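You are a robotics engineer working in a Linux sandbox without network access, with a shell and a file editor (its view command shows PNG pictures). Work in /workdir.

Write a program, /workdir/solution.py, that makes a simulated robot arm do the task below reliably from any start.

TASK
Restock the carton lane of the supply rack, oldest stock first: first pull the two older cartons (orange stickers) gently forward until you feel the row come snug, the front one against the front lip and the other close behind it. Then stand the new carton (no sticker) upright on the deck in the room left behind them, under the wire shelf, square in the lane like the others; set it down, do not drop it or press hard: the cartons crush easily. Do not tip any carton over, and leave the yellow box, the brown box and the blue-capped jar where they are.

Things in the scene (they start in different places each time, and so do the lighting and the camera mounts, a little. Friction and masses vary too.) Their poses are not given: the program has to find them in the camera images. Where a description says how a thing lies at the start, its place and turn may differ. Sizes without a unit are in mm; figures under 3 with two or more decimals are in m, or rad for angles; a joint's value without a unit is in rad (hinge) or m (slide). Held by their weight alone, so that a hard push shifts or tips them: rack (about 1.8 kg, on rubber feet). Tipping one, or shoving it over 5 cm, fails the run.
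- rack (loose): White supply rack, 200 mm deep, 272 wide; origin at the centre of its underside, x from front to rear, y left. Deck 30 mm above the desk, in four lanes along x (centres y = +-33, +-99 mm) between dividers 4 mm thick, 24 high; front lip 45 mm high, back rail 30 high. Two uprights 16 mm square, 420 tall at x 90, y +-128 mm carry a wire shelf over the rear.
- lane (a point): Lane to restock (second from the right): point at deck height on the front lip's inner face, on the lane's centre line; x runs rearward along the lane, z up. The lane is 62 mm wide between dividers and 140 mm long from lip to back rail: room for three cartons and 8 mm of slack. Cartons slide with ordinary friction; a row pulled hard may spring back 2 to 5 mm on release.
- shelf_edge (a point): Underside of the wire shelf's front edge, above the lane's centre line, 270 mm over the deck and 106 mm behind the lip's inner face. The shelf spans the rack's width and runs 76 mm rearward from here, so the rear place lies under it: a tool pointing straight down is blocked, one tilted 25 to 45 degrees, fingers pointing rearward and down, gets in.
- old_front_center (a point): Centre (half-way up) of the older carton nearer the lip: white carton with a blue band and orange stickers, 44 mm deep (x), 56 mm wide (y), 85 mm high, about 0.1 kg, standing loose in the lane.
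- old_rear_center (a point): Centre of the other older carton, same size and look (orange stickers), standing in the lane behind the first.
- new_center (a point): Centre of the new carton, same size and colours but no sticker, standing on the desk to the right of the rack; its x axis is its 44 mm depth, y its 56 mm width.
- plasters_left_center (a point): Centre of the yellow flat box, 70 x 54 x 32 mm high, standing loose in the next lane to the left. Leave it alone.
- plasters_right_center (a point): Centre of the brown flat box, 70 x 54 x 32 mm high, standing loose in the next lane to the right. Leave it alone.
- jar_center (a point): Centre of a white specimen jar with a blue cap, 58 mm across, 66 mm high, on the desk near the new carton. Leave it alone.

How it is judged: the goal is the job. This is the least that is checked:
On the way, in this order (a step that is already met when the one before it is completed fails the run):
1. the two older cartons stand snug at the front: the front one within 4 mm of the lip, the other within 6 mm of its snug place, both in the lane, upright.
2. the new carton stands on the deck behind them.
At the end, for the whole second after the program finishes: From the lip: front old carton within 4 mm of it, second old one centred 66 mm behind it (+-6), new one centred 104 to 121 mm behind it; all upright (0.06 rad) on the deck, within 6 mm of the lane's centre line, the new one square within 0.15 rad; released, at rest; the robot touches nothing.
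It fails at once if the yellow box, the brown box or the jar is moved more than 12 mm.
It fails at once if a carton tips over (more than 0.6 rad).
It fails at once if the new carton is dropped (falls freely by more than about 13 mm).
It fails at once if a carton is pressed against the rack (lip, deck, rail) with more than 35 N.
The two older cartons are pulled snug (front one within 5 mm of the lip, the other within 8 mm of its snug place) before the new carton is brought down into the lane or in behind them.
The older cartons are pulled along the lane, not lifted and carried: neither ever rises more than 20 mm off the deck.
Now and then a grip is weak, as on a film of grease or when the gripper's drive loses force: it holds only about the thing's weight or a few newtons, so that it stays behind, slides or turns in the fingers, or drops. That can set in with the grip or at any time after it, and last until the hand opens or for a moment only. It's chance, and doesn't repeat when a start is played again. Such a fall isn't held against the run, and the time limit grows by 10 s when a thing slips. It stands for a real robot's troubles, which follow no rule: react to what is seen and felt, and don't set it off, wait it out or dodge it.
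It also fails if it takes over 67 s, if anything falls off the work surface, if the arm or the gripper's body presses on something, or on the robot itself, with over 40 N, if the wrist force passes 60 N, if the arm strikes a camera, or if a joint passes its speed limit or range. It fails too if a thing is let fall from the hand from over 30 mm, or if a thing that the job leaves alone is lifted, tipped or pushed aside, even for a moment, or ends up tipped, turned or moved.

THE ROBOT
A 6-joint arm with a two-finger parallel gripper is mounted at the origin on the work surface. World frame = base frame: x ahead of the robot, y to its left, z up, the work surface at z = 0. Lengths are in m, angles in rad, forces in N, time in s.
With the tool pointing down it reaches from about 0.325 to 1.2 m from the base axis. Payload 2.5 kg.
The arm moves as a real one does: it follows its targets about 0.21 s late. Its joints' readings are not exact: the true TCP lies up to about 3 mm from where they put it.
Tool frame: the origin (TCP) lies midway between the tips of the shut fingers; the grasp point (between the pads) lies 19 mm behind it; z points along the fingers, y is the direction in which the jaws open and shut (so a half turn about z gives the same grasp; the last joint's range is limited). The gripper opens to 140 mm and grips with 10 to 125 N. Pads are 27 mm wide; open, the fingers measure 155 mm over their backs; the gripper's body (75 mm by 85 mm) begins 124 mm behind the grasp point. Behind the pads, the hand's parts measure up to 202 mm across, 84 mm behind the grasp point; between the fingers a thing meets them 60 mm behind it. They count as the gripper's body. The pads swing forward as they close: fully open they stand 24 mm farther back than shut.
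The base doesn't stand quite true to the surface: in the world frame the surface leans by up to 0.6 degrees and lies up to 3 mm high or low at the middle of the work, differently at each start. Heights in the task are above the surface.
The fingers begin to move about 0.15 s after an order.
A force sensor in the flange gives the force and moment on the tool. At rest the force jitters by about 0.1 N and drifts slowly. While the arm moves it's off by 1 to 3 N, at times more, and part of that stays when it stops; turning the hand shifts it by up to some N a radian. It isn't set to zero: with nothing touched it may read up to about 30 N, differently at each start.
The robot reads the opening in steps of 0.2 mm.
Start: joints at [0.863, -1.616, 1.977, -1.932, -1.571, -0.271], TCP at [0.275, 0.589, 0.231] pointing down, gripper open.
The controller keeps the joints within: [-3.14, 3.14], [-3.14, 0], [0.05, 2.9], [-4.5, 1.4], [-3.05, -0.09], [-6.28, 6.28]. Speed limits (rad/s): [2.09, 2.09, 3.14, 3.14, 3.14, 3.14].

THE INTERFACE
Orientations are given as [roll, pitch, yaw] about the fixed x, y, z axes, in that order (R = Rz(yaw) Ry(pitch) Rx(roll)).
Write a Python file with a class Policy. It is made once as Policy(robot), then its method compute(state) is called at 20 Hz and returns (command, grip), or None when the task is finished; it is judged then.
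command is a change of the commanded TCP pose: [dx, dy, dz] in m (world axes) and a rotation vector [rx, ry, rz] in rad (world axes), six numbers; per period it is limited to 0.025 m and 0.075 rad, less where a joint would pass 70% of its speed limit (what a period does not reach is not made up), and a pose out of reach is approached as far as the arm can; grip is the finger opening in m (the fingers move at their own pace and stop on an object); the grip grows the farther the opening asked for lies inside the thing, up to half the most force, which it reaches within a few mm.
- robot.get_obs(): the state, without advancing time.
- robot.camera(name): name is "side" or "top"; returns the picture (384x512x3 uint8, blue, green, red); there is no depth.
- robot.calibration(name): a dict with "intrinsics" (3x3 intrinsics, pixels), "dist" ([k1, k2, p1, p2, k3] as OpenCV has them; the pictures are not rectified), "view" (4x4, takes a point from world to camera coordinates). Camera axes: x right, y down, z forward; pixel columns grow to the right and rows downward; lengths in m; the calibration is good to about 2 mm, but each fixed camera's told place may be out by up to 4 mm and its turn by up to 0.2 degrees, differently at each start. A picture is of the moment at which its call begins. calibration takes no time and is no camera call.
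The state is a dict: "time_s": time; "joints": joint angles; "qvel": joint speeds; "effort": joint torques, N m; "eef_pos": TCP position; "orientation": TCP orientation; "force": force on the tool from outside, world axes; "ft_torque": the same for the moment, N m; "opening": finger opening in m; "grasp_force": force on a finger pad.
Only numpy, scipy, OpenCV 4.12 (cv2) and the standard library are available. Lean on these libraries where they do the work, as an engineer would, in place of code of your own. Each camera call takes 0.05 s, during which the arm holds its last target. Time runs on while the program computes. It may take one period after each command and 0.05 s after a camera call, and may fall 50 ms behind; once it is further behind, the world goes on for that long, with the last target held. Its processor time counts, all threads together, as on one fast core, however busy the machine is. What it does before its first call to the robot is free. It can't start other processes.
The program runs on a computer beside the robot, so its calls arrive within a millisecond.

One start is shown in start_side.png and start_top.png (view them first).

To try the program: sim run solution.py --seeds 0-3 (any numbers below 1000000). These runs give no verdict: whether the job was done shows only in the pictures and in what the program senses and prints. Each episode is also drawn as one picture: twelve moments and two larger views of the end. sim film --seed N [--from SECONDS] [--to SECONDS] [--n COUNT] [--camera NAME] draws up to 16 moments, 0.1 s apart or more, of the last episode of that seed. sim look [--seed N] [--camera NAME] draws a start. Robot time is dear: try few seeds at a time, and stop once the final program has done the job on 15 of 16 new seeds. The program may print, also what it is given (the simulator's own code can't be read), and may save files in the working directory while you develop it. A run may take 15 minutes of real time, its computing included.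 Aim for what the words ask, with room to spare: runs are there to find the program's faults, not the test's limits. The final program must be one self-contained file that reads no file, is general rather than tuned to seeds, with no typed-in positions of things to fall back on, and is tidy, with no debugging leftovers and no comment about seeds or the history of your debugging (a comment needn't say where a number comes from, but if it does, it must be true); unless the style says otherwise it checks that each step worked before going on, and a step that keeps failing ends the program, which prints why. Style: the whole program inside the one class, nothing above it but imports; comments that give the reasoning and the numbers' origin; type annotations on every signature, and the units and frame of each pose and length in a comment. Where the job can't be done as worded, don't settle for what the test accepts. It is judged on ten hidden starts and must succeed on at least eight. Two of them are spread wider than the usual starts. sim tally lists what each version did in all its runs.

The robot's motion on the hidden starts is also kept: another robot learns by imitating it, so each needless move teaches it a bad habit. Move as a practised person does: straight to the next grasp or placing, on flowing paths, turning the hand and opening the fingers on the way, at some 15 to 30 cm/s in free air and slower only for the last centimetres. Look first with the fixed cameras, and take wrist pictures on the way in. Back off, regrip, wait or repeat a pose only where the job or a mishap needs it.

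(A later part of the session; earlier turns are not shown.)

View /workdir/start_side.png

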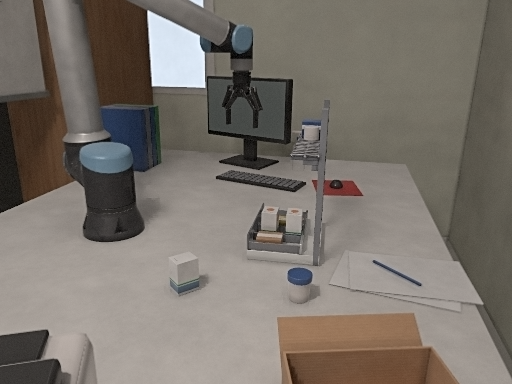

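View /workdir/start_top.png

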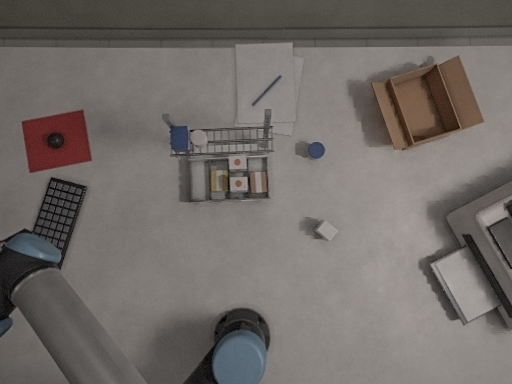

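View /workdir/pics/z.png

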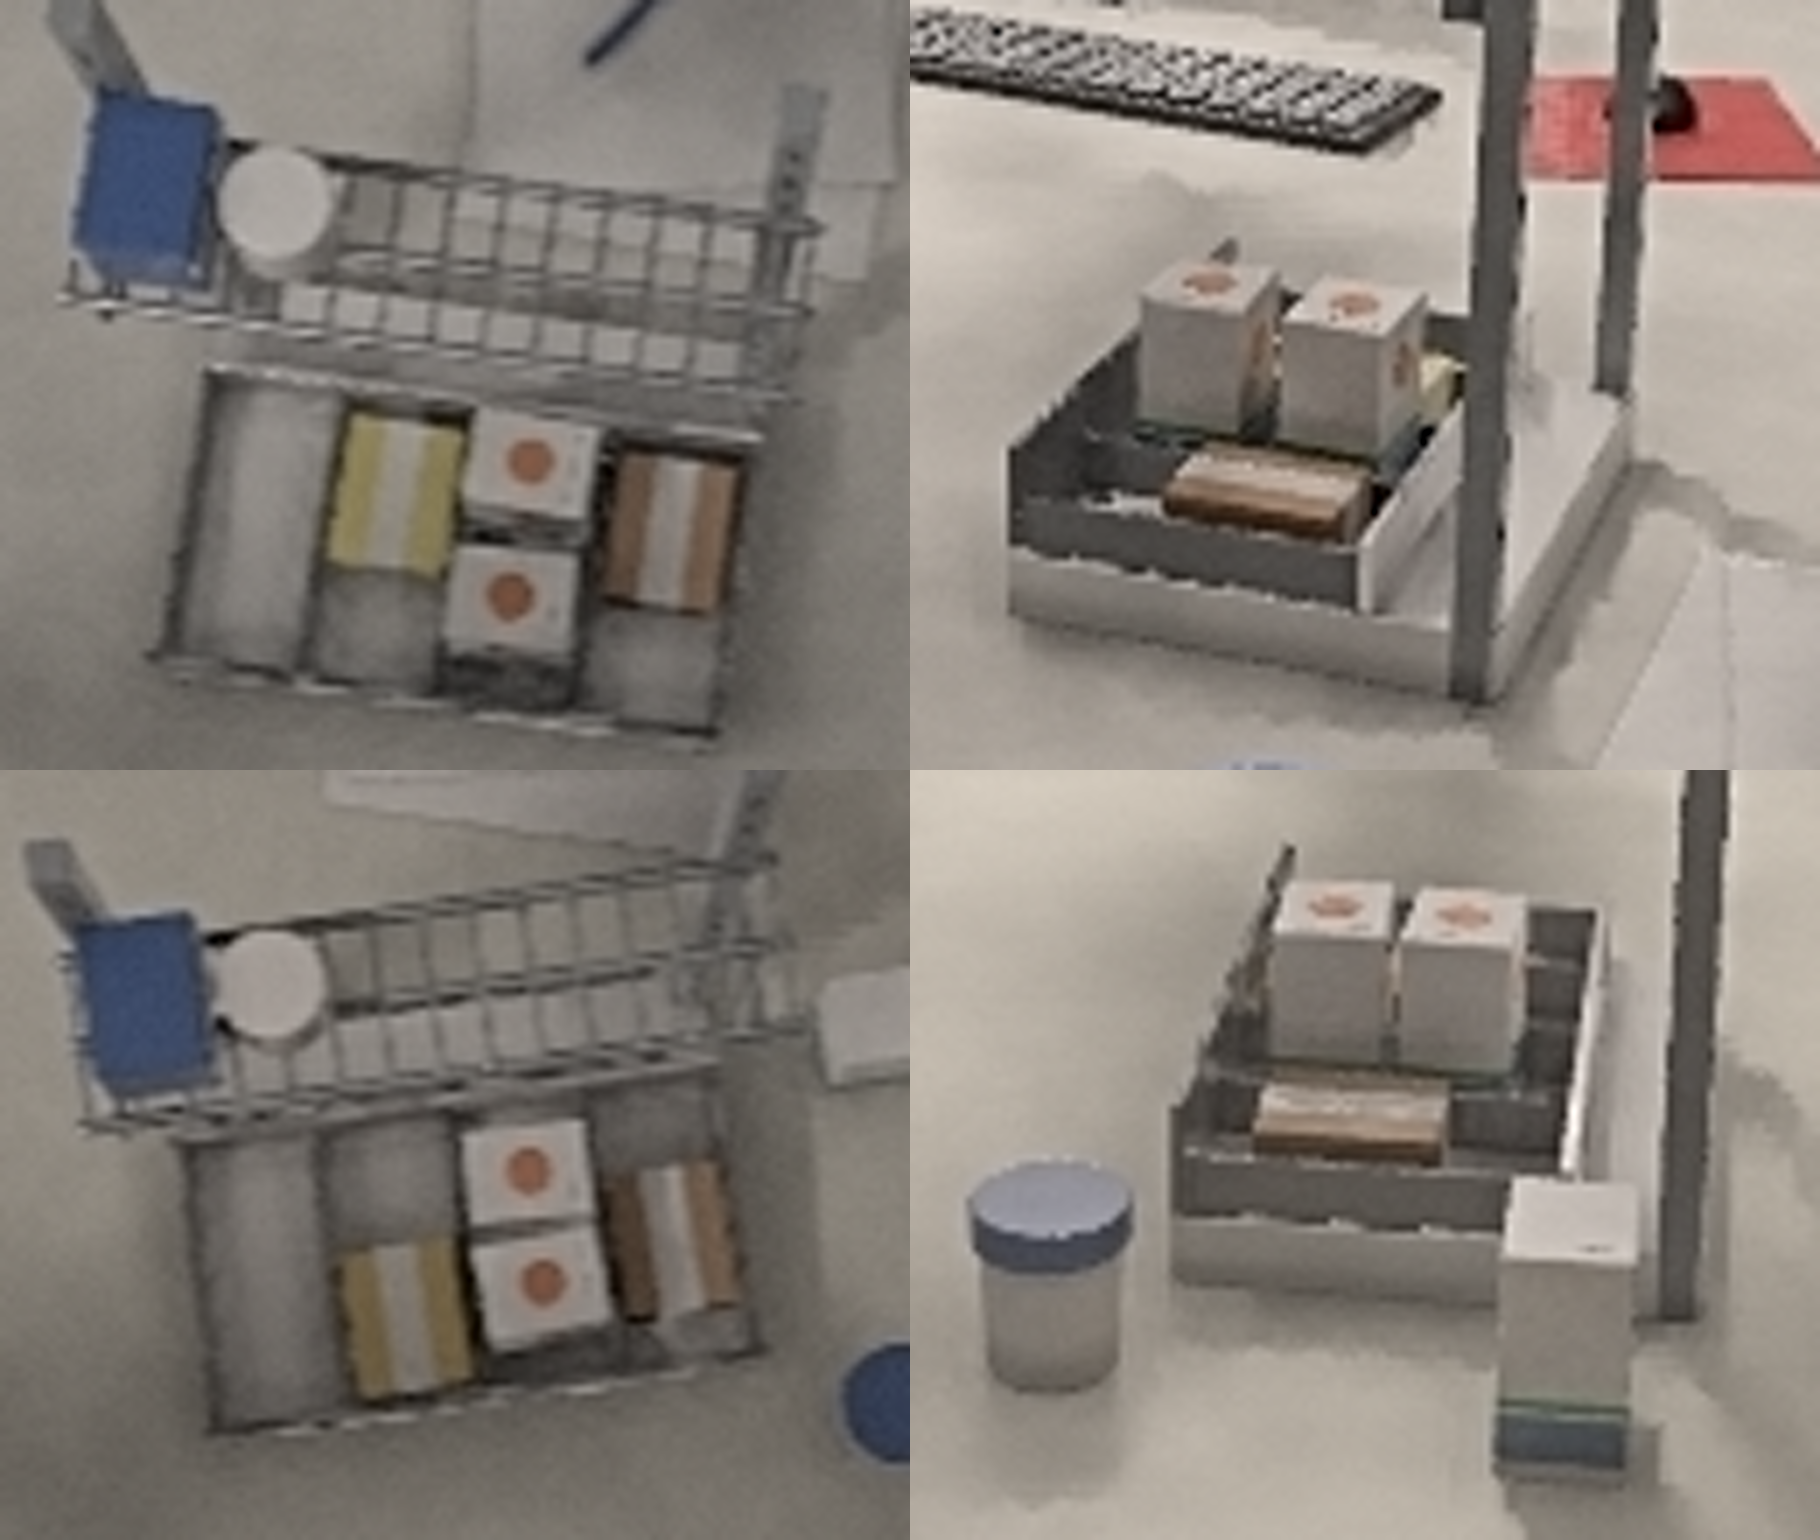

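```bash
cd /workdir; cat > lib.py <<'E'
import pickle,cv2,numpy as np,glob,time
D=[pickle.load(open(f,'rb')) for f in sorted(glob.glob('data/*.pkl'))]
def proj(c,P):
    V=c['view'];K=c['intrinsics'];q=P@V[:3,:3].T+V[:3,3];n=q[...,:2]/q[...,2:]
    n=n*(1+c['dist'][0]*(n**2).sum(-1,keepdims=True));return n*K[0,0]+K[:2,2]
def back(c,uv,z):
    n=cv2.undistortPoints(np.array(uv,float).reshape(-1,1,2),c['intrinsics'],c['dist']).reshape(-1,2)
    T=np.linalg.inv(c['view']);d=np.c_[n,np.ones(len(n))]@T[:3,:3].T
    return T[:3,3]+d*((z-T[2,3])/d[:,2:])
def Rz(a): return np.array([[np.cos(a),-np.sin(a),0],[np.sin(a),np.cos(a),0],[0,0,1]])
def stickers(im,c):
    f=im.astype(np.float32);s=f.sum(2)+1
    o=(f[...,2]-f[...,1])/s
    n,l,st,ce=cv2.connectedComponentsWithStats((o>0.09).astype(np.uint8))
    out=[]
    for i in range(1,n):
        if 18<st[i,4]<70 and 5<=st[i,2]<=9 and 5<=st[i,3]<=9: out.append(ce[i])
    return back(c,out,0.115)
E
cat > t1.py <<'E'
from lib import *
def fk(q,d,a):
    al=[np.pi/2,0,0,np.pi/2,-np.pi/2,0];T=np.diag([-1.,-1,1,1])
    for i in range(6):
        c,s,ca,sa=np.cos(q[i]),np.sin(q[i]),np.cos(al[i]),np.sin(al[i])
        T=T@np.array([[c,-s*ca,s*sa,a[i]*c],[s,c*ca,-c*sa,a[i]*s],[0,sa,ca,d[i]],[0,0,0,1]])
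    return T
print(fk(D[0]['st']['joints'],[.1807,0,0,.17415,.11985,.11655],[0,-.6127,-.57155,0,0,0]).round(4))
for d in D: print(stickers(*d['top']).round(4)[:,:2].tolist())
E
python3 t1.py
```

```text
[[ 0.9061 -0.423   0.      0.2751]
 [-0.423  -0.9061 -0.      0.5894]
 [ 0.      0.     -1.      0.4743]
 [ 0.      0.      0.      1.    ]]
[[0.5877, -0.0131], [0.5255, -0.0045]]
[[0.5825, 0.0132], [0.5224, 0.0204]]
[[0.6027, 0.2288], [0.5331, 0.2171]]
[[0.6016, 0.0791], [0.5235, 0.0744]]
[[0.6019, -0.0074], [0.5291, 0.0012]]
[[0.5104, 0.0601], [0.4472, 0.0628]]
[[0.5516, 0.0443]]
[[0.5651, 0.0493], [0.5016, 0.0512]]
[[0.6058, 0.2122], [0.5541, 0.2057]]
[[0.5262, -0.0691], [0.4738, -0.0742]]
[[0.9034, -0.7179], [0.5447, -0.0617], [0.4818, -0.0568]]
[[0.5319, 0.1564], [0.4504, 0.1685]]
[[0.6653, 0.0314], [0.5871, 0.0372]]
[[0.622, 0.0014], [0.5392, 0.0061]]
[[0.5597, 0.1112], [0.4962, 0.1011]]
[[0.5444, 0.0257], [0.4802, 0.0335]]
```

```bash
cd /workdir; cat >> lib.py <<'E'
def stickers(im,c):
    f=cv2.GaussianBlur(im.astype(np.float32),(0,0),0.6);s=f.sum(2)+1
    o=(f[...,2]-f[...,1])/s
    r=cv2.GaussianBlur(o,(0,0),1.8)
    k=np.zeros((15,15),np.uint8);cv2.circle(k,(7,7),5,1,1)
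    ring=cv2.dilate(o,k)
    resp=r-ring
    pk=np.argwhere((resp==cv2.dilate(resp,np.ones((9,9))))&(resp>0.02))
    out=[]
    for v,u in sorted(pk,key=lambda p:-resp[tuple(p)])[:2]:
        w=np.clip(o[v-4:v+5,u-4:u+5]-0.4*r[v,u],0,None);m=cv2.moments(w)
        out.append((u-4+m['m10']/m['m00'],v-4+m['m01']/m['m00']))
    P=back(c,out,0.115);return P[np.argsort(P[:,0])]
def samp(im,uv): 
    return cv2.remap(im,uv.astype(np.float32),None,cv2.INTER_CUBIC)
E
cat > t2.py <<'E'
from lib import *
from scipy.optimize import minimize
poses=[]
for d in D:
    S=stickers(*d['top']);im,c=d['side'];g=np.log(cv2.GaussianBlur(cv2.cvtColor(im,6).astype(np.float32),(0,0),.7)+10)
    m=S.mean(0)
    def pose(x,a): return np.array([m[0],m[1],0])+Rz(a)@[x,0.033,0]
    pts=[];w=[]
    for y,zs in((-.128,np.r_[np.linspace(.02,.25,20),np.linspace(.36,.41,4)]),(.128,np.r_[np.linspace(.06,.25,20),np.linspace(.38,.41,4)])):
        for z in zs:
            for dx,ww in((-.012,1),(-.006,-1),(.006,-1),(.012,1)): pts.append((.09+dx,y,z));w.append(ww)
    for x in np.linspace(-.09,.035,15):
        for z,ww in((.027,2),(.034,-2)): pts.append((x,-.134,z));w.append(ww*.3)
    for z in np.linspace(.035,.07,8):
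        for x,ww in((-.103,2),(-.097,-2)): pts.append((x,-.135,z));w.append(ww)
    pts=np.array(pts);w=np.array(w)
    def sc(p): return -(samp(g,proj(c,pts@Rz(p[1]).T+pose(*p))[None])[0]@w)
    best=min(((x,a) for x in np.arange(-.01,.05,.002) for a in np.arange(-.3,.3,.01)),key=sc)
    r=minimize(sc,best,method='Nelder-Mead',options=dict(initial_simplex=np.array(best)+[[0,0],[.001,0],[0,.005]]))
    poses.append((pose(*r.x),r.x[1]));print(S[:,:2].round(3).tolist(),poses[-1],round(r.fun,1))
pickle.dump(poses,open('poses0.pk','wb'))
rows=[]
for z,xs in((.054,(-.13,.13)),(.303,(-.03,.13))):
    X,Y=np.meshgrid(np.arange(xs[1],xs[0],-.0005),np.arange(.17,-.17,-.0005),indexing='ij')
    P=np.stack([X,Y,X*0+z],-1)
    ims=[samp(d['top'][0],proj(d['top'][1],P@Rz(a).T+t)) for d,(t,a) in zip(D,poses)]
    rows.append(np.hstack([np.mean(ims,0),ims[2],ims[12]]))
cv2.imwrite('pics/z.png',np.clip(np.vstack(rows)*1.5,0,255))
E
python3 t2.py
```

View /workdir/pics/z.png

```text
[[0.526, -0.004], [0.588, -0.013]] (array([0.57711405, 0.02188618, 0.        ]), np.float64(-0.14393182516098008)) -61.1
[[0.522, 0.021], [0.582, 0.013]] (array([0.57667863, 0.04721835, 0.        ]), np.float64(-0.11357280293479542)) -68.3
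[[0.533, 0.217], [0.603, 0.229]] (array([0.59177798, 0.26101644, 0.        ]), np.float64(0.181628504134715)) -48.3
[[0.523, 0.075], [0.602, 0.079]] (array([0.58531811, 0.11094831, 0.        ]), np.float64(0.04771766990423236)) -37.3
[[0.529, 0.001], [0.602, -0.007]] (array([0.58880592, 0.02752036, 0.        ]), np.float64(-0.11867726385593394)) -26.4
[[0.447, 0.063], [0.51, 0.061]] (array([0.51150885, 0.09297011, 0.        ]), np.float64(-0.05006366729736305)) -76.8
[[0.552, 0.045], [0.629, 0.038]] (array([0.61171077, 0.07311586, 0.        ]), np.float64(-0.07153327173553385)) -32.2
[[0.502, 0.051], [0.565, 0.049]] (array([0.55510013, 0.08235891, 0.        ]), np.float64(-0.020947902146726587)) -47.8
[[0.554, 0.206], [0.605, 0.212]] (array([0.60077701, 0.24493246, 0.        ]), np.float64(0.12445686101913492)) -23.3
[[0.473, -0.074], [0.525, -0.069]] (array([ 0.51456821, -0.03644108,  0.        ]), np.float64(0.12140390321612397)) -61.5
[[0.481, -0.056], [0.545, -0.061]] (array([ 0.54033049, -0.02830113,  0.        ]), np.float64(-0.09615844726562481)) -44.5
[[0.451, 0.169], [0.532, 0.157]] (array([0.52256426, 0.19186696, 0.        ]), np.float64(-0.13419920966029147)) -23.8
[[0.587, 0.037], [0.665, 0.031]] (array([0.64158252, 0.06594216, 0.        ]), np.float64(-0.0741786766052244)) -21.4
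[[0.539, 0.006], [0.622, 0.002]] (array([0.60001012, 0.03565707, 0.        ]), np.float64(-0.06558548092842081)) -56.1
[[0.497, 0.101], [0.56, 0.111]] (array([0.54538958, 0.14226191, 0.        ]), np.float64(0.15330070018768355)) -15.3
[[0.481, 0.033], [0.544, 0.026]] (array([0.54078193, 0.05909467, 0.        ]), np.float64(-0.1326003396511076)) -27.4
[ WARN:0@2.134] global loadsave.cpp:1063 imwrite_ Unsupported depth image for selected encoder is fallbacked to CV_8U.
```

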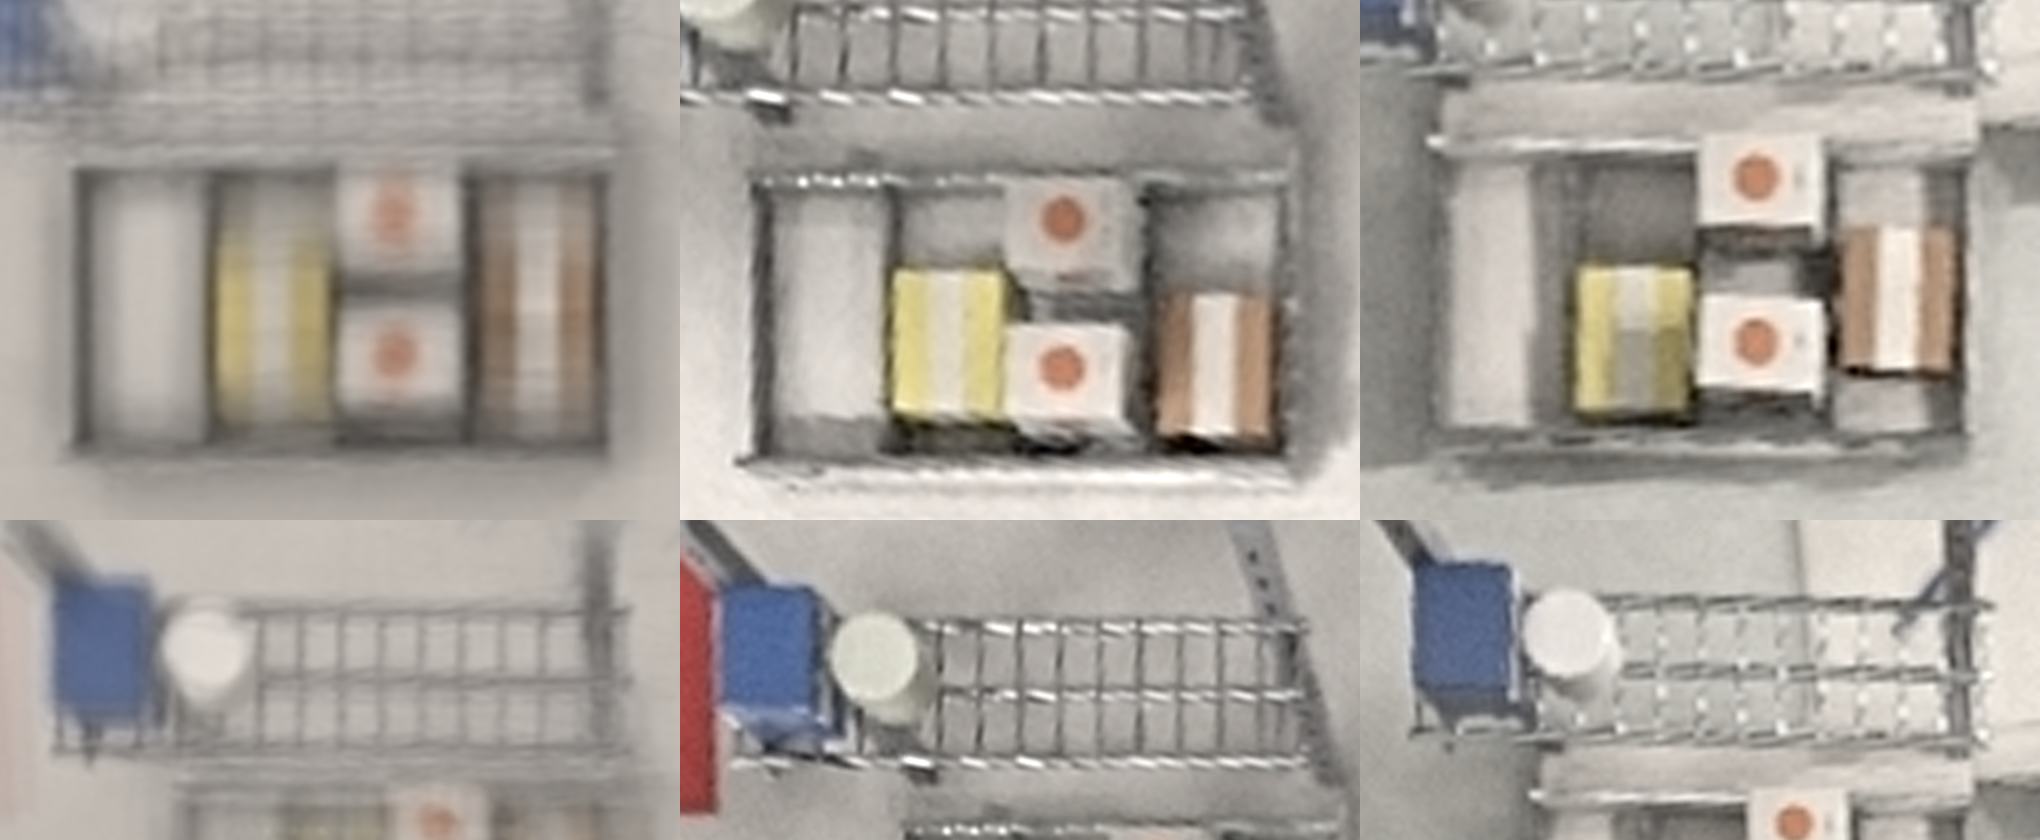

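```bash
cd /workdir; cat >> lib.py <<'E'
import itertools
SZ=np.array([.044,.056,.085])
def model():
    E=[];F=[]
    for ax in range(3):
        i,j=[k for k in range(3) if k!=ax]
        for si,sj in itertools.product((-1,1),repeat=2):
            a=np.zeros((2,3));a[:,ax]=(-1,1);a[:,i]=si;a[:,j]=sj
            E.append(a*SZ/2);F.append((np.eye(3)[i]*si,np.eye(3)[j]*sj))
    return np.array(E),np.array(F)
EE,FF=model()
def feat(im):
    f=np.log(cv2.GaussianBlur(im.astype(np.float32),(0,0),.6)+10);return f
def score(f,c,pos,R,det=False):
    eye=np.linalg.inv(c['view'])[:3,3]
    v=np.einsum('nij,ni->nj',R,eye-pos);v/=np.linalg.norm(v,axis=1,keepdims=True)
    face=np.einsum('efk,nk->nef',FF,v).max(2)
    vis=np.clip(face/.12,0,1)
    uv=proj(c,(R@EE.reshape(-1,3).T).transpose(0,2,1)+pos[:,None]).reshape(len(pos),-1,2,2).astype(np.float32)
    d=uv[:,:,1]-uv[:,:,0];L=np.linalg.norm(d,axis=-1)+1e-6;n=d[...,::-1]*np.float32([1,-1])/L[...,None]
    t=np.linspace(.1,.9,8,dtype=np.float32)[:,None]
    p=uv[:,:,:1]+t*d[:,:,None]
    s=lambda q:cv2.remap(f,q.reshape(len(pos),-1,2),None,cv2.INTER_LINEAR).reshape(len(pos),-1,2,4,3)
    g=(s(p+.8*n[:,:,None])-s(p-.8*n[:,:,None])).sum(3)/4
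    m=np.sqrt(np.sqrt((g*g).sum(-1)/3)).sum(-1)/2
    if det: return uv,vis
    return (m*vis*L).sum(1)/(vis*L).sum(1)
def Rzs(a):
    R=np.zeros((len(a),3,3));R[:,0,0]=R[:,1,1]=np.cos(a);R[:,1,0]=np.sin(a);R[:,0,1]=-np.sin(a);R[:,2,2]=1;return R
def draw(im,c,pos,R,w=28,k=8):
    uv,vis=score(feat(im),c,pos[None],R[None],True);m=uv.reshape(-1,2).mean(0).round().astype(int)
    o=cv2.resize(cv2.getRectSubPix(im,(2*w+1,2*w+1),tuple(map(float,m))),None,fx=k/2,fy=k/2,interpolation=cv2.INTER_CUBIC)
    for e,vv in zip(uv[0],vis[0]):
        if vv>0:
            for q in ((e-m+w+.5)*k/2-.5): cv2.circle(o,tuple((q*16).astype(int)),20,(0,0,255),-1,16,4)
    return o
E
cat > t3.py <<'E'
from lib import *
poses=pickle.load(open('poses0.pk','rb'))
out=[];res=[]
rng=np.random.default_rng(0)
for d,(t,a) in zip(D,poses):
    t0=time.process_time()
    ft,fs=feat(d['top'][0]),feat(d['side'][0]);ct,cs=d['top'][1],d['side'][1]
    h=.003
    X,Y=np.meshgrid(np.arange(-.35,.3,h),np.arange(-.75,-.15,h),indexing='ij')
    P=np.stack([X,Y,X*0+.085],-1)@Rz(a).T+t
    im=samp(ft,proj(ct,P));g=im.mean(2);col=cv2.blur(np.ptp(im,axis=2),(9,9))
    gx,gy=cv2.Sobel(g,-1,0,1)/4,cv2.Sobel(g,-1,1,0)/4
    best=np.zeros_like(g);ang=best.copy()
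    for th in np.arange(0,np.pi,np.pi/18):
        tot=0
        for k in (0,1):
            n=np.array([np.cos(th+k*np.pi/2),np.sin(th+k*np.pi/2)]);e=np.array([-n[1],n[0]])
            G=gx*n[0]+gy*n[1]
            K=np.zeros((21,21),np.uint8);q=[tuple(((10+s*e[::-1]*SZ[1-k]*.42/h)*16).round().astype(int)) for s in(-1,1)]
            cv2.line(K,*q,255,1,16,4);K=K.astype(np.float32)/K.sum()
            A=np.sqrt(np.minimum(np.abs(cv2.filter2D(G.astype(np.float32),-1,K)),.15))
            for s in(-1,1):
                o=s*n*SZ[k]/2/h
                tot=tot+cv2.warpAffine(A,np.float32([[1,0,o[1]],[0,1,o[0]]]),A.shape[::-1])
        ang[tot>best]=th;best=np.maximum(best,tot)
    best[col>.3]=0
    pk=np.argwhere((best==cv2.dilate(best,np.ones((9,9))))&(best>0));pk=pk[np.argsort(-best[tuple(pk.T)])[:8]]
    t1=time.process_time()
    cand=[]
    for i,j in pk:
        p=P[i,j]-[0,0,.0425]
        G=np.array(list(itertools.product(np.arange(-.009,.0091,.003),np.arange(-.009,.0091,.003),ang[i,j]+a+np.array([0,np.pi/2]))))
        s=score(fs,cs,p+np.c_[G[:,0],G[:,0]*0,G[:,1]],Rzs(G[:,2]));k=s.argmax()
        cand.append((s[k]+best[i,j]/4,s[k],best[i,j]/4,p,G[k]))
    cand.sort(key=lambda c:-c[0]);t2=time.process_time()
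    _,_,_,p,G=cand[0];rr=[]
    for off in (0,np.pi/2):
        mu=np.array([p[0],p[1],G[2]+off,p[0]+G[0],.0425+G[1]]);sd=np.array([.002,.002,.12,.002,.002])
        for it in range(7):
            Q=mu+sd*rng.standard_normal((120,5));R=Rzs(Q[:,2])
            s=score(ft,ct,np.c_[Q[:,:2],Q[:,0]*0+.0425],R)+score(fs,cs,np.c_[Q[:,3],Q[:,1],Q[:,4]],R)
            el=Q[np.argsort(-s)[:15]];mu=el.mean(0);sd=.3*sd+.7*el.std(0)
        rr.append((s.max(),mu))
    rr.sort(key=lambda r:-r[0]);mu=rr[0][1]
    print([np.round(c[1:3],2).tolist() for c in cand[:3]],[round(r[0],3) for r in rr],mu.round(4),'rel',((np.r_[mu[:2],0]-t)@Rz(a))[:2].round(3),round((mu[2]-a+np.pi/2)%np.pi-np.pi/2,2),np.round([t1-t0,t2-t1,time.process_time()-t2],2))
    out.append(np.hstack([draw(d['top'][0],ct,np.r_[mu[:2],.0425],Rz(mu[2])),draw(d['side'][0],cs,mu[[3,1,4]],Rz(mu[2]))]))
    # band profile
    n=[v for v in (np.eye(3)[1],-np.eye(3)[1])if (Rz(mu[2])@v)[1]<0][0]
    Z,U=np.meshgrid(np.arange(0,.05,.001),np.linspace(-.015,.015,8),indexing='ij')
    Pq=(np.stack([U,U*0+n[1]*.028,Z-.0425],-1))@Rz(mu[2]).T+mu[[3,1,4]]
    res.append(samp(d['side'][0],proj(cs,Pq)).mean(1))
print(np.c_[np.arange(50),np.median(res,0).round()][:36])
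cv2.imwrite('pics/z.png',np.vstack([np.hstack(out[i*4:i*4+4]) for i in range(4)]))
E
OMP_NUM_THREADS=1 python3 t3.py
```

View /workdir/pics/z.png

```text
[[0.44, 0.3], [0.37, 0.37], [0.3, 0.31]] [np.float64(0.672), np.float64(0.612)] [ 0.2153 -0.633   2.5559  0.2165  0.0344] rel [-0.264 -0.7  ] -0.44 [0.08 0.01 0.03]
[[0.38, 0.28], [0.26, 0.27], [0.22, 0.28]] [np.float64(0.625), np.float64(0.619)] [ 0.214  -0.6336  5.8531  0.2245  0.0496] rel [-0.283 -0.718] -0.32 [0.08 0.01 0.03]
[[0.33, 0.28], [0.19, 0.26], [0.21, 0.24]] [np.float64(0.748), np.float64(0.664)] [ 0.4674 -0.3246  2.8129  0.4706  0.0288] rel [-0.228 -0.554] -0.51 [0.08 0.01 0.03]
[[0.43, 0.35], [0.21, 0.33], [0.17, 0.34]] [np.float64(0.891), np.float64(0.619)] [ 0.6512 -0.1965  2.9173  0.6532  0.0392] rel [ 0.051 -0.31 ] -0.27 [0.08 0.01 0.03]
[[0.31, 0.31], [0.29, 0.31], [0.24, 0.35]] [np.float64(0.57), np.float64(0.499)] [ 0.2211 -0.6311  4.6288  0.2287  0.0491] rel [-0.287 -0.698] -1.54 [0.08 0.01 0.03]
[[0.34, 0.32], [0.26, 0.3], [0.26, 0.29]] [np.float64(0.76), np.float64(0.612)] [ 0.5713 -0.3631  2.3575  0.5731  0.037 ] rel [ 0.083 -0.453] -0.73 [0.08 0.01 0.03]
[[0.33, 0.33], [0.33, 0.26], [0.31, 0.26]] [np.float64(0.69), np.float64(0.541)] [ 0.3827 -0.251   2.4416  0.3816  0.0399] rel [-0.205 -0.34 ] -0.63 [0.08 0.01 0.03]
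[[0.31, 0.38], [0.36, 0.3], [0.24, 0.32]] [np.float64(0.694), np.float64(0.659)] [ 0.6071 -0.2783  3.3854  0.6067  0.0525] rel [ 0.06  -0.359] 0.26 [0.08 0.01 0.03]
[[0.36, 0.27], [0.22, 0.38], [0.22, 0.31]] [np.float64(0.676), np.float64(0.535)] [ 0.3843 -0.3747  2.4049  0.3825  0.0391] rel [-0.292 -0.588] -0.86 [0.07 0.01 0.03]
[[0.42, 0.36], [0.26, 0.31], [0.27, 0.27]] [np.float64(0.801), np.float64(0.625)] [ 0.6004 -0.2473  0.1644  0.5932  0.041 ] rel [ 0.06 -0.22] 0.04 [0.08 0.01 0.03]
[[0.42, 0.27], [0.4, 0.27], [0.26, 0.33]] [np.float64(0.645), np.float64(0.582)] [ 0.2312 -0.647   0.7352  0.2323  0.0351] rel [-0.248 -0.645] 0.83 [0.08 0.01 0.03]
[[0.29, 0.29], [0.2, 0.35], [0.16, 0.28]] [np.float64(0.672), np.float64(0.52)] [ 0.5636 -0.4228  2.3445  0.5683  0.0435] rel [ 0.123 -0.604] -0.66 [0.08 0.01 0.03]
[[0.35, 0.34], [0.29, 0.35], [0.23, 0.34]] [np.float64(0.765), np.float64(0.693)] [ 0.6938 -0.1826  0.1143  0.6873  0.0489] rel [ 0.07  -0.244] 0.19 [0.08 0.01 0.03]
[[0.3, 0.35], [0.35, 0.26], [0.24, 0.29]] [np.float64(0.659), np.float64(0.622)] [ 0.6365 -0.2696  0.222   0.6284  0.0415] rel [ 0.056 -0.302] 0.29 [0.08 0.01 0.03]
[[0.29, 0.3], [0.2, 0.37], [0.29, 0.28]] [np.float64(0.672), np.float64(0.554)] [ 0.3768 -0.3474  2.6518  0.3744  0.0372] rel [-0.241 -0.458] -0.64 [0.07 0.01 0.03]
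[[0.39, 0.33], [0.23, 0.35], [0.21, 0.37]] [np.float64(0.769), np.float64(0.759)] [ 0.2155 -0.6129  3.851   0.2032  0.0525] rel [-0.234 -0.709] 0.84 [0.08 0.01 0.03]
[[  0.  88.  94.  97.]
 [  1.  86.  91.  94.]
 [  2.  86.  90.  92.]
 [  3.  86.  88.  89.]
 [  4.  90.  91.  92.]
 [  5.  94.  94.  94.]
 [  6.  95.  96.  95.]
 [  7.  90.  92.  92.]
 [  8.  81.  84.  85.]
 [  9.  76.  79.  75.]
 [ 10.  73.  72.  69.]
 [ 11.  70.  68.  68.]
 [ 12.  70.  66.  67.]
 [ 13.  72.  68.  67.]
 [ 14.  75.  70.  68.]
 [ 15.  77.  72.  69.]
 [ 16.  79.  73.  70.]
 [ 17.  80.  74.  71.]
 [ 18.  80.  75.  74.]
 [ 19.  80.  76.  76.]
 [ 20.  80.  77.  76.]
 [ 21.  79.  76.  75.]
 [ 22.  78.  76.  74.]
 [ 23.  78.  77.  73.]
 [ 24.  84.  85.  78.]
 [ 25.  92.  94.  89.]
 [ 26. 103. 107.  98.]
 [ 27. 106. 110. 104.]
 [ 28. 101. 110. 100.]
 [ 29.  90. 100.  93.]
 [ 30.  83.  92.  85.]
 [ 31.  84.  92.  86.]
 [ 32.  96. 106. 102.]
 [ 33. 108. 117. 115.]
 [ 34. 114. 125. 120.]
 [ 35. 116. 125. 124.]]
```

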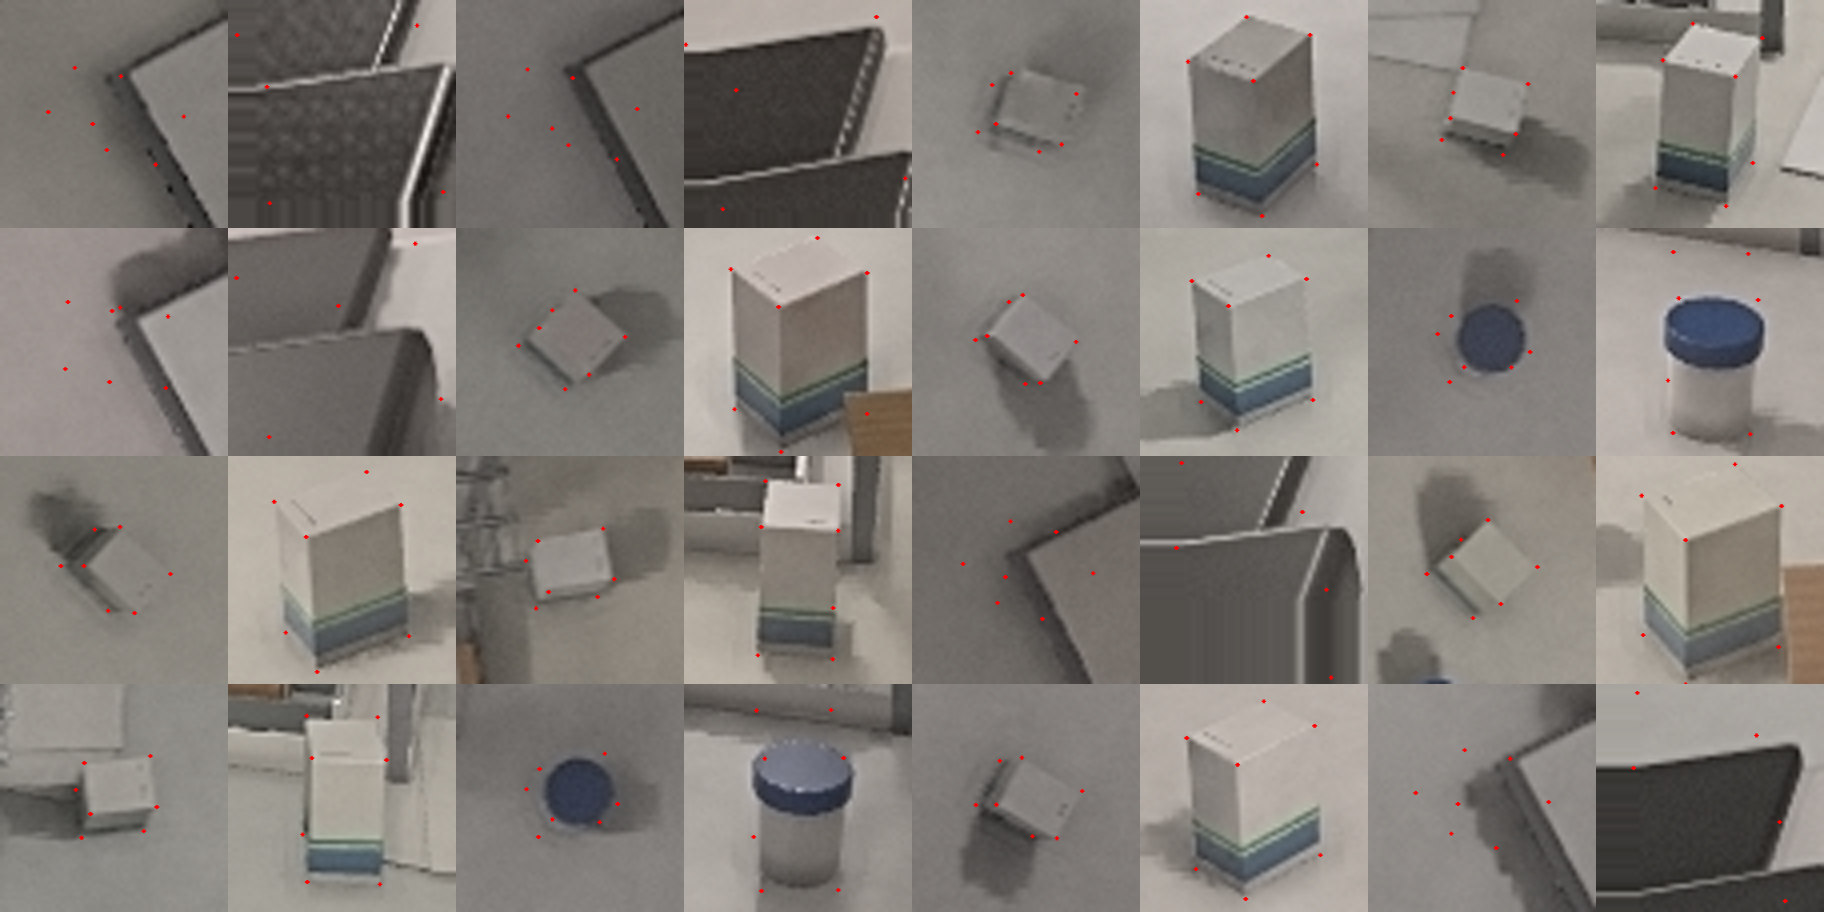

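```bash
cd /workdir; cat >> lib.py <<'E'
def model2():
    E=list(EE);F=list(FF);kind=[0]*12
    for i in (0,1):
        for s in (-1,1):
            for z,k in ((.0065,0),(.024,0),(.015,1),(.042,2),(.065,2)):
                a=np.zeros((2,3));a[:,i]=s*SZ[i]/2;a[:,1-i]=np.array((-1,1))*SZ[1-i]/2*(1 if k==0 else .85);a[:,2]=z-.0425
                E.append(a);F.append([np.eye(3)[i]*s]*2);kind.append(k)
    for s in(-1,1):
        E.append([[-.017,-.022*s,.0425],[.017,.022*s,.0425]]);F.append([np.eye(3)[2]]*2);kind.append(2)
    return np.array(E),np.array(F),np.array(kind)
EE,FF,KK=model2()
def score(f,c,pos,R,det=False):
    eye=np.linalg.inv(c['view'])[:3,3]
    v=np.einsum('nij,ni->nj',R,eye-pos);v/=np.linalg.norm(v,axis=1,keepdims=True)
    face=np.einsum('efk,nk->nef',FF,v).max(2)
    vis=np.clip(face/.12,0,1);vis[:,12:]=np.clip((face[:,12:]-.2)/.4,0,1)
    uv=proj(c,(R@EE.reshape(-1,3).T).transpose(0,2,1)+pos[:,None]).reshape(len(pos),-1,2,2).astype(np.float32)
    if det: return uv[:,:12],vis[:,:12]
    d=uv[:,:,1]-uv[:,:,0];L=np.linalg.norm(d,axis=-1)+1e-6;n=d[...,::-1]*np.float32([1,-1])/L[...,None]
    t=np.linspace(.1,.9,8,dtype=np.float32)[:,None]
    p=uv[:,:,:1]+t*d[:,:,None]
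    s=lambda q:cv2.remap(f,q.reshape(len(pos),-1,2),None,cv2.INTER_LINEAR).reshape(len(pos),-1,2,4,3)
    A,B=s(p+.8*n[:,:,None]),s(p-.8*n[:,:,None])
    g=(A-B).sum(3)/4
    m=np.sqrt(np.minimum(np.sqrt((g*g).sum(-1)/3),.3)).sum(-1)/2
    blue=((A+B)[...,0]-(A+B)[...,2]).mean((2,3))/2
    w=vis*L;av=lambda x,k:(x*w)[:,KK==k].sum(1)/(w[:,KK==k].sum(1)+1e-3)
    band=np.clip(av(blue,1)-av(blue,2),0,.3)*(w[:,KK==1].sum(1)>3)
    return av(m,0)-av(m,2)+.5*band-.5*np.clip(np.abs(av(blue,2))-.2,0,None)
E
sed -i 's/\[:8\]\]/[:20]]/; s/best\[col>.3\]=0/best[col>.25]=0/' t3.py;OMP_NUM_THREADS=1 python3 t3.py
```

View /workdir/pics/z.png

```text
[[0.39, 0.37], [0.21, 0.3], [0.08, 0.31]] [np.float64(0.708), np.float64(0.569)] [ 0.4494 -0.3863  2.8206  0.4473  0.0412] rel [-0.068 -0.422] -0.18 [0.07 0.04 0.07]
[[0.3, 0.27], [0.15, 0.28], [0.13, 0.27]] [np.float64(0.686), np.float64(0.523)] [ 0.4751 -0.2172  3.0631  0.4714  0.0381] rel [-0.071 -0.274] 0.04 [0.07 0.04 0.07]
[[0.25, 0.28], [0.16, 0.26], [0.13, 0.26]] [np.float64(0.609), np.float64(0.528)] [ 0.4707 -0.3253  2.8434  0.4703  0.0291] rel [-0.225 -0.555] -0.48 [0.07 0.04 0.07]
[[0.46, 0.35], [0.18, 0.29], [0.11, 0.32]] [np.float64(0.834), np.float64(0.567)] [ 0.6521 -0.1952  2.9345  0.6533  0.0389] rel [ 0.052 -0.309] -0.25 [0.07 0.04 0.07]
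[[0.23, 0.31], [0.16, 0.31], [0.12, 0.35]] [np.float64(0.482), np.float64(0.427)] [ 0.5754 -0.3964  5.2628  0.568   0.0422] rel [ 0.037 -0.423] -0.9 [0.07 0.04 0.07]
[[0.33, 0.32], [0.3, 0.19], [0.1, 0.29]] [np.float64(0.662), np.float64(0.548)] [ 0.5722 -0.363   2.3584  0.5732  0.0384] rel [ 0.083 -0.452] -0.73 [0.07 0.04 0.07]
[[0.4, 0.33], [0.11, 0.36], [0.17, 0.27]] [np.float64(0.723), np.float64(0.53)] [ 0.3833 -0.2513  2.4312  0.3823  0.042 ] rel [-0.205 -0.34 ] -0.64 [0.07 0.04 0.07]
[[0.4, 0.3], [0.14, 0.3], [0.04, 0.38]] [np.float64(0.741), np.float64(0.622)] [ 0.4073 -0.2513  2.7283  0.4094  0.0455] rel [-0.141 -0.337] -0.39 [0.06 0.04 0.07]
[[0.34, 0.27], [0.18, 0.38], [0.09, 0.36]] [np.float64(0.62), np.float64(0.516)] [ 0.3835 -0.3733  2.3836  0.382   0.0389] rel [-0.292 -0.586] -0.88 [0.07 0.04 0.07]
[[0.42, 0.36], [0.11, 0.31], [0.01, 0.38]] [np.float64(0.702), np.float64(0.566)] [ 0.5985 -0.2458  0.1675  0.5931  0.0407] rel [ 0.058 -0.218] 0.05 [0.06 0.04 0.07]
[[0.24, 0.33], [0.2, 0.27], [0.06, 0.38]] [np.float64(0.554), np.float64(0.437)] [ 0.5513 -0.3494 -0.0477  0.5507  0.0411] rel [ 0.042 -0.319] 0.05 [0.07 0.04 0.07]
[[0.28, 0.29], [0.13, 0.35], [0.14, 0.29]] [np.float64(0.584), np.float64(0.424)] [ 0.5638 -0.4231  2.3359  0.5686  0.0444] rel [ 0.123 -0.604] -0.67 [0.07 0.04 0.07]
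[[0.45, 0.34], [0.26, 0.34], [0.18, 0.27]] [np.float64(0.796), np.float64(0.594)] [ 0.6938 -0.1826  0.1066  0.6873  0.0483] rel [ 0.07  -0.244] 0.18 [0.07 0.04 0.07]
[[0.4, 0.26], [0.09, 0.29], [0.15, 0.22]] [np.float64(0.622), np.float64(0.486)] [ 0.4031 -0.3734  2.8693  0.3927  0.037 ] rel [-0.17  -0.421] -0.21 [0.07 0.04 0.07]
[[0.37, 0.3], [0.25, 0.26], [0.12, 0.36]] [np.float64(0.699), np.float64(0.53)] [ 0.377  -0.3471  2.6664  0.3737  0.0385] rel [-0.241 -0.458] -0.63 [0.06 0.04 0.07]
[[0.34, 0.28], [0.16, 0.33], [0.12, 0.37]] [np.float64(0.678), np.float64(0.552)] [ 0.3717 -0.3754  2.7051  0.3729  0.0348] rel [-0.11  -0.453] -0.3 [0.07 0.04 0.07]
[[  0.  94.  99. 104.]
 [  1.  93.  96. 101.]
 [  2.  94.  95.  99.]
 [  3.  97.  98. 102.]
 [  4. 100. 102. 105.]
 [  5. 103. 104. 107.]
 [  6. 103. 104. 105.]
 [  7. 100. 100. 101.]
 [  8.  91.  92.  94.]
 [  9.  83.  83.  81.]
 [ 10.  77.  75.  71.]
 [ 11.  76.  72.  68.]
 [ 12.  78.  74.  70.]
 [ 13.  81.  78.  73.]
 [ 14.  84.  81.  76.]
 [ 15.  86.  84.  78.]
 [ 16.  87.  85.  80.]
 [ 17.  88.  86.  81.]
 [ 18.  88.  87.  81.]
 [ 19.  88.  86.  80.]
 [ 20.  86.  86.  79.]
 [ 21.  86.  85.  79.]
 [ 22.  86.  87.  80.]
 [ 23.  91.  92.  85.]
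 [ 24. 102. 104.  97.]
 [ 25. 110. 113. 106.]
 [ 26. 112. 117. 111.]
 [ 27. 109. 116. 110.]
 [ 28.  98. 105.  99.]
 [ 29.  88.  95.  90.]
 [ 30.  89.  98.  97.]
 [ 31. 102. 111. 108.]
 [ 32. 116. 125. 123.]
 [ 33. 124. 133. 131.]
 [ 34. 126. 135. 135.]
 [ 35. 126. 135. 137.]]
```

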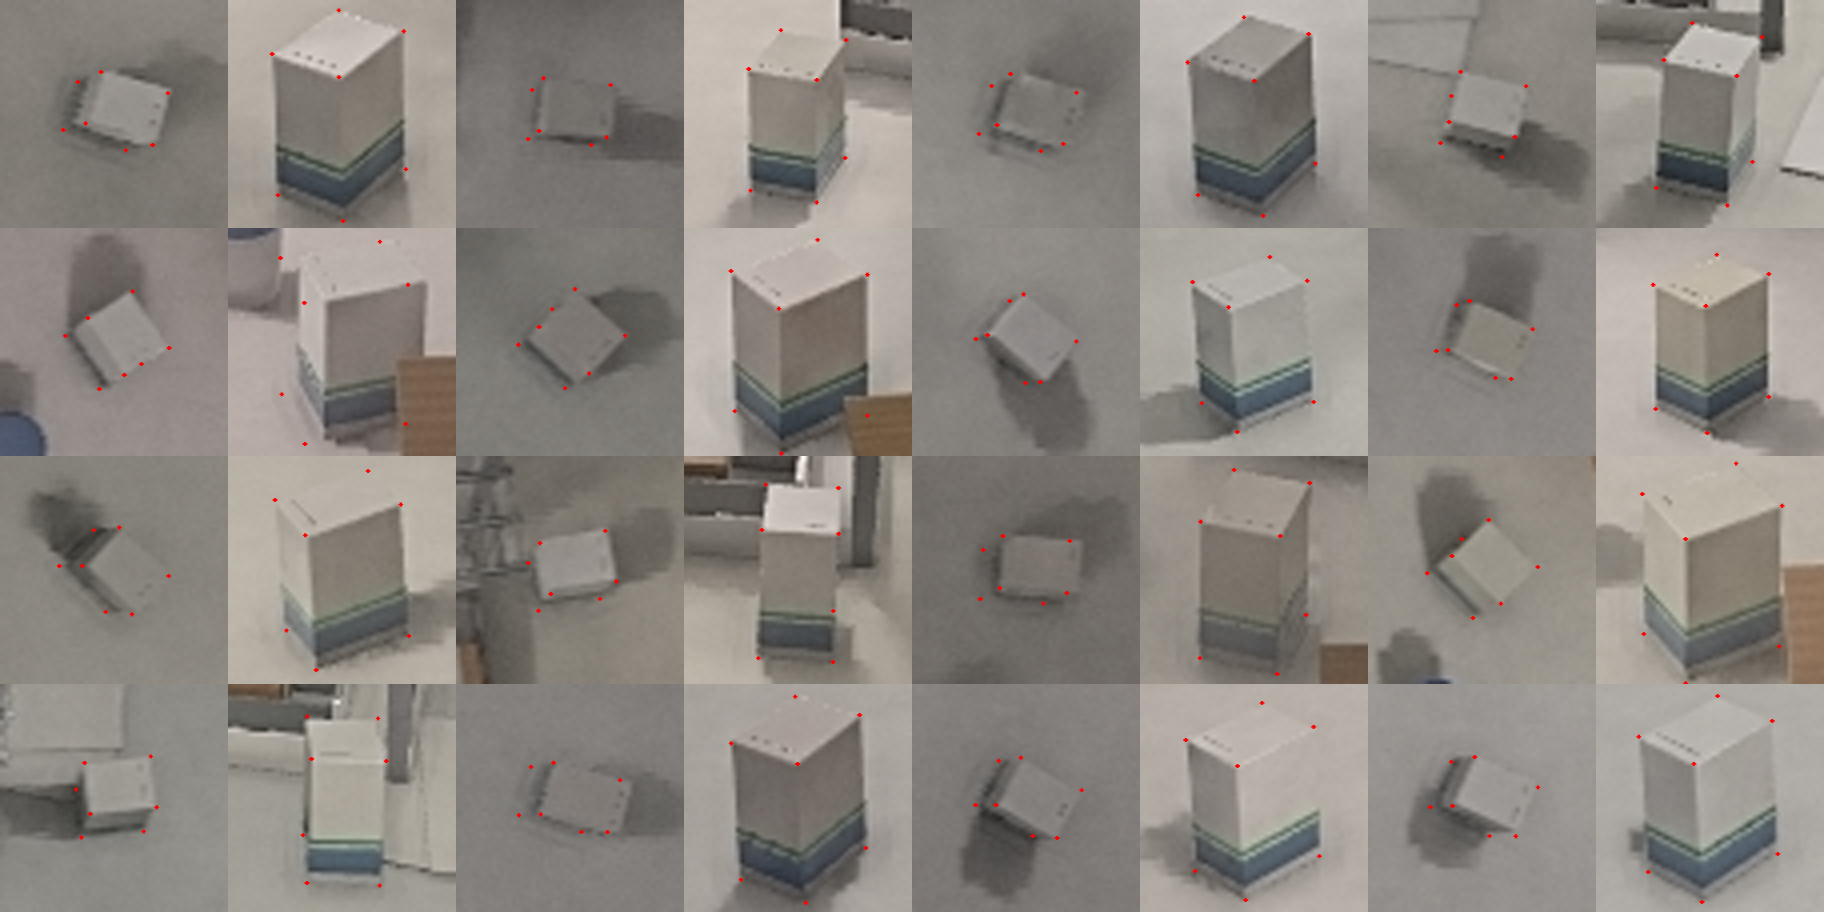

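```bash
cd /workdir; cat > t4.py <<'E'
import numpy as np
from scipy.spatial.transform import Rotation as Ro
def elbow(p,R):
    w=p-.35955*R[:,2]
    r=np.hypot(*w[:2])
    if r<.175: return 9,r
    q1=np.arctan2(w[1],w[0])-np.arcsin(.17415/r)
    n=np.array([-np.sin(q1),np.cos(q1),0]);z4=np.cross(n,R[:,2]);z4/=np.linalg.norm(z4)
    v=w+.11985*z4-.17415*n-[0,0,.1807];d=np.linalg.norm(v)
    return np.arccos(np.clip((d*d-.6127**2-.57155**2)/(2*.6127*.57155),-1,1)),r
def tool(y,t): return (Ro.from_euler('z',y)*Ro.from_euler('y',-t)*Ro.from_euler('x',np.pi)).as_matrix()
print(elbow(np.array([.275,.589,.2312]),tool(1.134,0)),elbow(np.array([.325,0,.0]),tool(0,0)),elbow(np.array([.325,0,.1]),tool(0,0)))
for x,y,a,z in [(.383,-.251,-.7,0),(.407,-.251,-.41,0),(.475,-.217,-.08,0),(.377,-.347,-.47,0),(.36,-.2,-.5,0),(.36,-.2,-.1,0),(.36,-.2,-.9,0),(.40,-.2,-.5,0),(.47,.06,-.05,.03),(.44,0,0,.03),(.42,0,.1,.03),(.42,0,0,.1)]:
    o=[]
    for t in np.radians([25,30,35]):
        R=tool(a,t);p=np.array([x+.012*np.cos(a),y+.012*np.sin(a),.07+z])+.019*R[:,2];o.append(elbow(p,R))
    print(x,y,a,np.round(o,2).tolist())
E
python3 t4.py
```

```text
(np.float64(1.978133438693218), np.float64(0.6500353836523055)) (np.float64(2.745669641685123), np.float64(0.325)) (np.float64(2.6007798468004975), np.float64(0.325))
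0.383 -0.251 -0.7 [[2.77, 0.33], [2.83, 0.3], [2.89, 0.28]]
0.407 -0.251 -0.41 [[2.73, 0.35], [2.79, 0.32], [2.85, 0.3]]
0.475 -0.217 -0.08 [[2.64, 0.4], [2.69, 0.38], [2.75, 0.36]]
0.377 -0.347 -0.47 [[2.66, 0.39], [2.72, 0.36], [2.78, 0.34]]
0.36 -0.2 -0.5 [[2.83, 0.28], [2.89, 0.25], [2.94, 0.23]]
0.36 -0.2 -0.1 [[2.78, 0.3], [2.82, 0.27], [2.86, 0.25]]
0.36 -0.2 -0.9 [[2.82, 0.29], [2.87, 0.27], [2.93, 0.25]]
0.4 -0.2 -0.5 [[2.78, 0.32], [2.84, 0.29], [2.91, 0.26]]
0.47 0.06 -0.05 [[2.7, 0.34], [2.76, 0.32], [2.82, 0.3]]
0.44 0 0 [[2.75, 0.31], [2.81, 0.28], [2.87, 0.26]]
0.42 0 0.1 [[2.77, 0.29], [2.82, 0.26], [2.87, 0.24]]
0.42 0 0 [[2.67, 0.29], [2.72, 0.26], [2.77, 0.24]]
```

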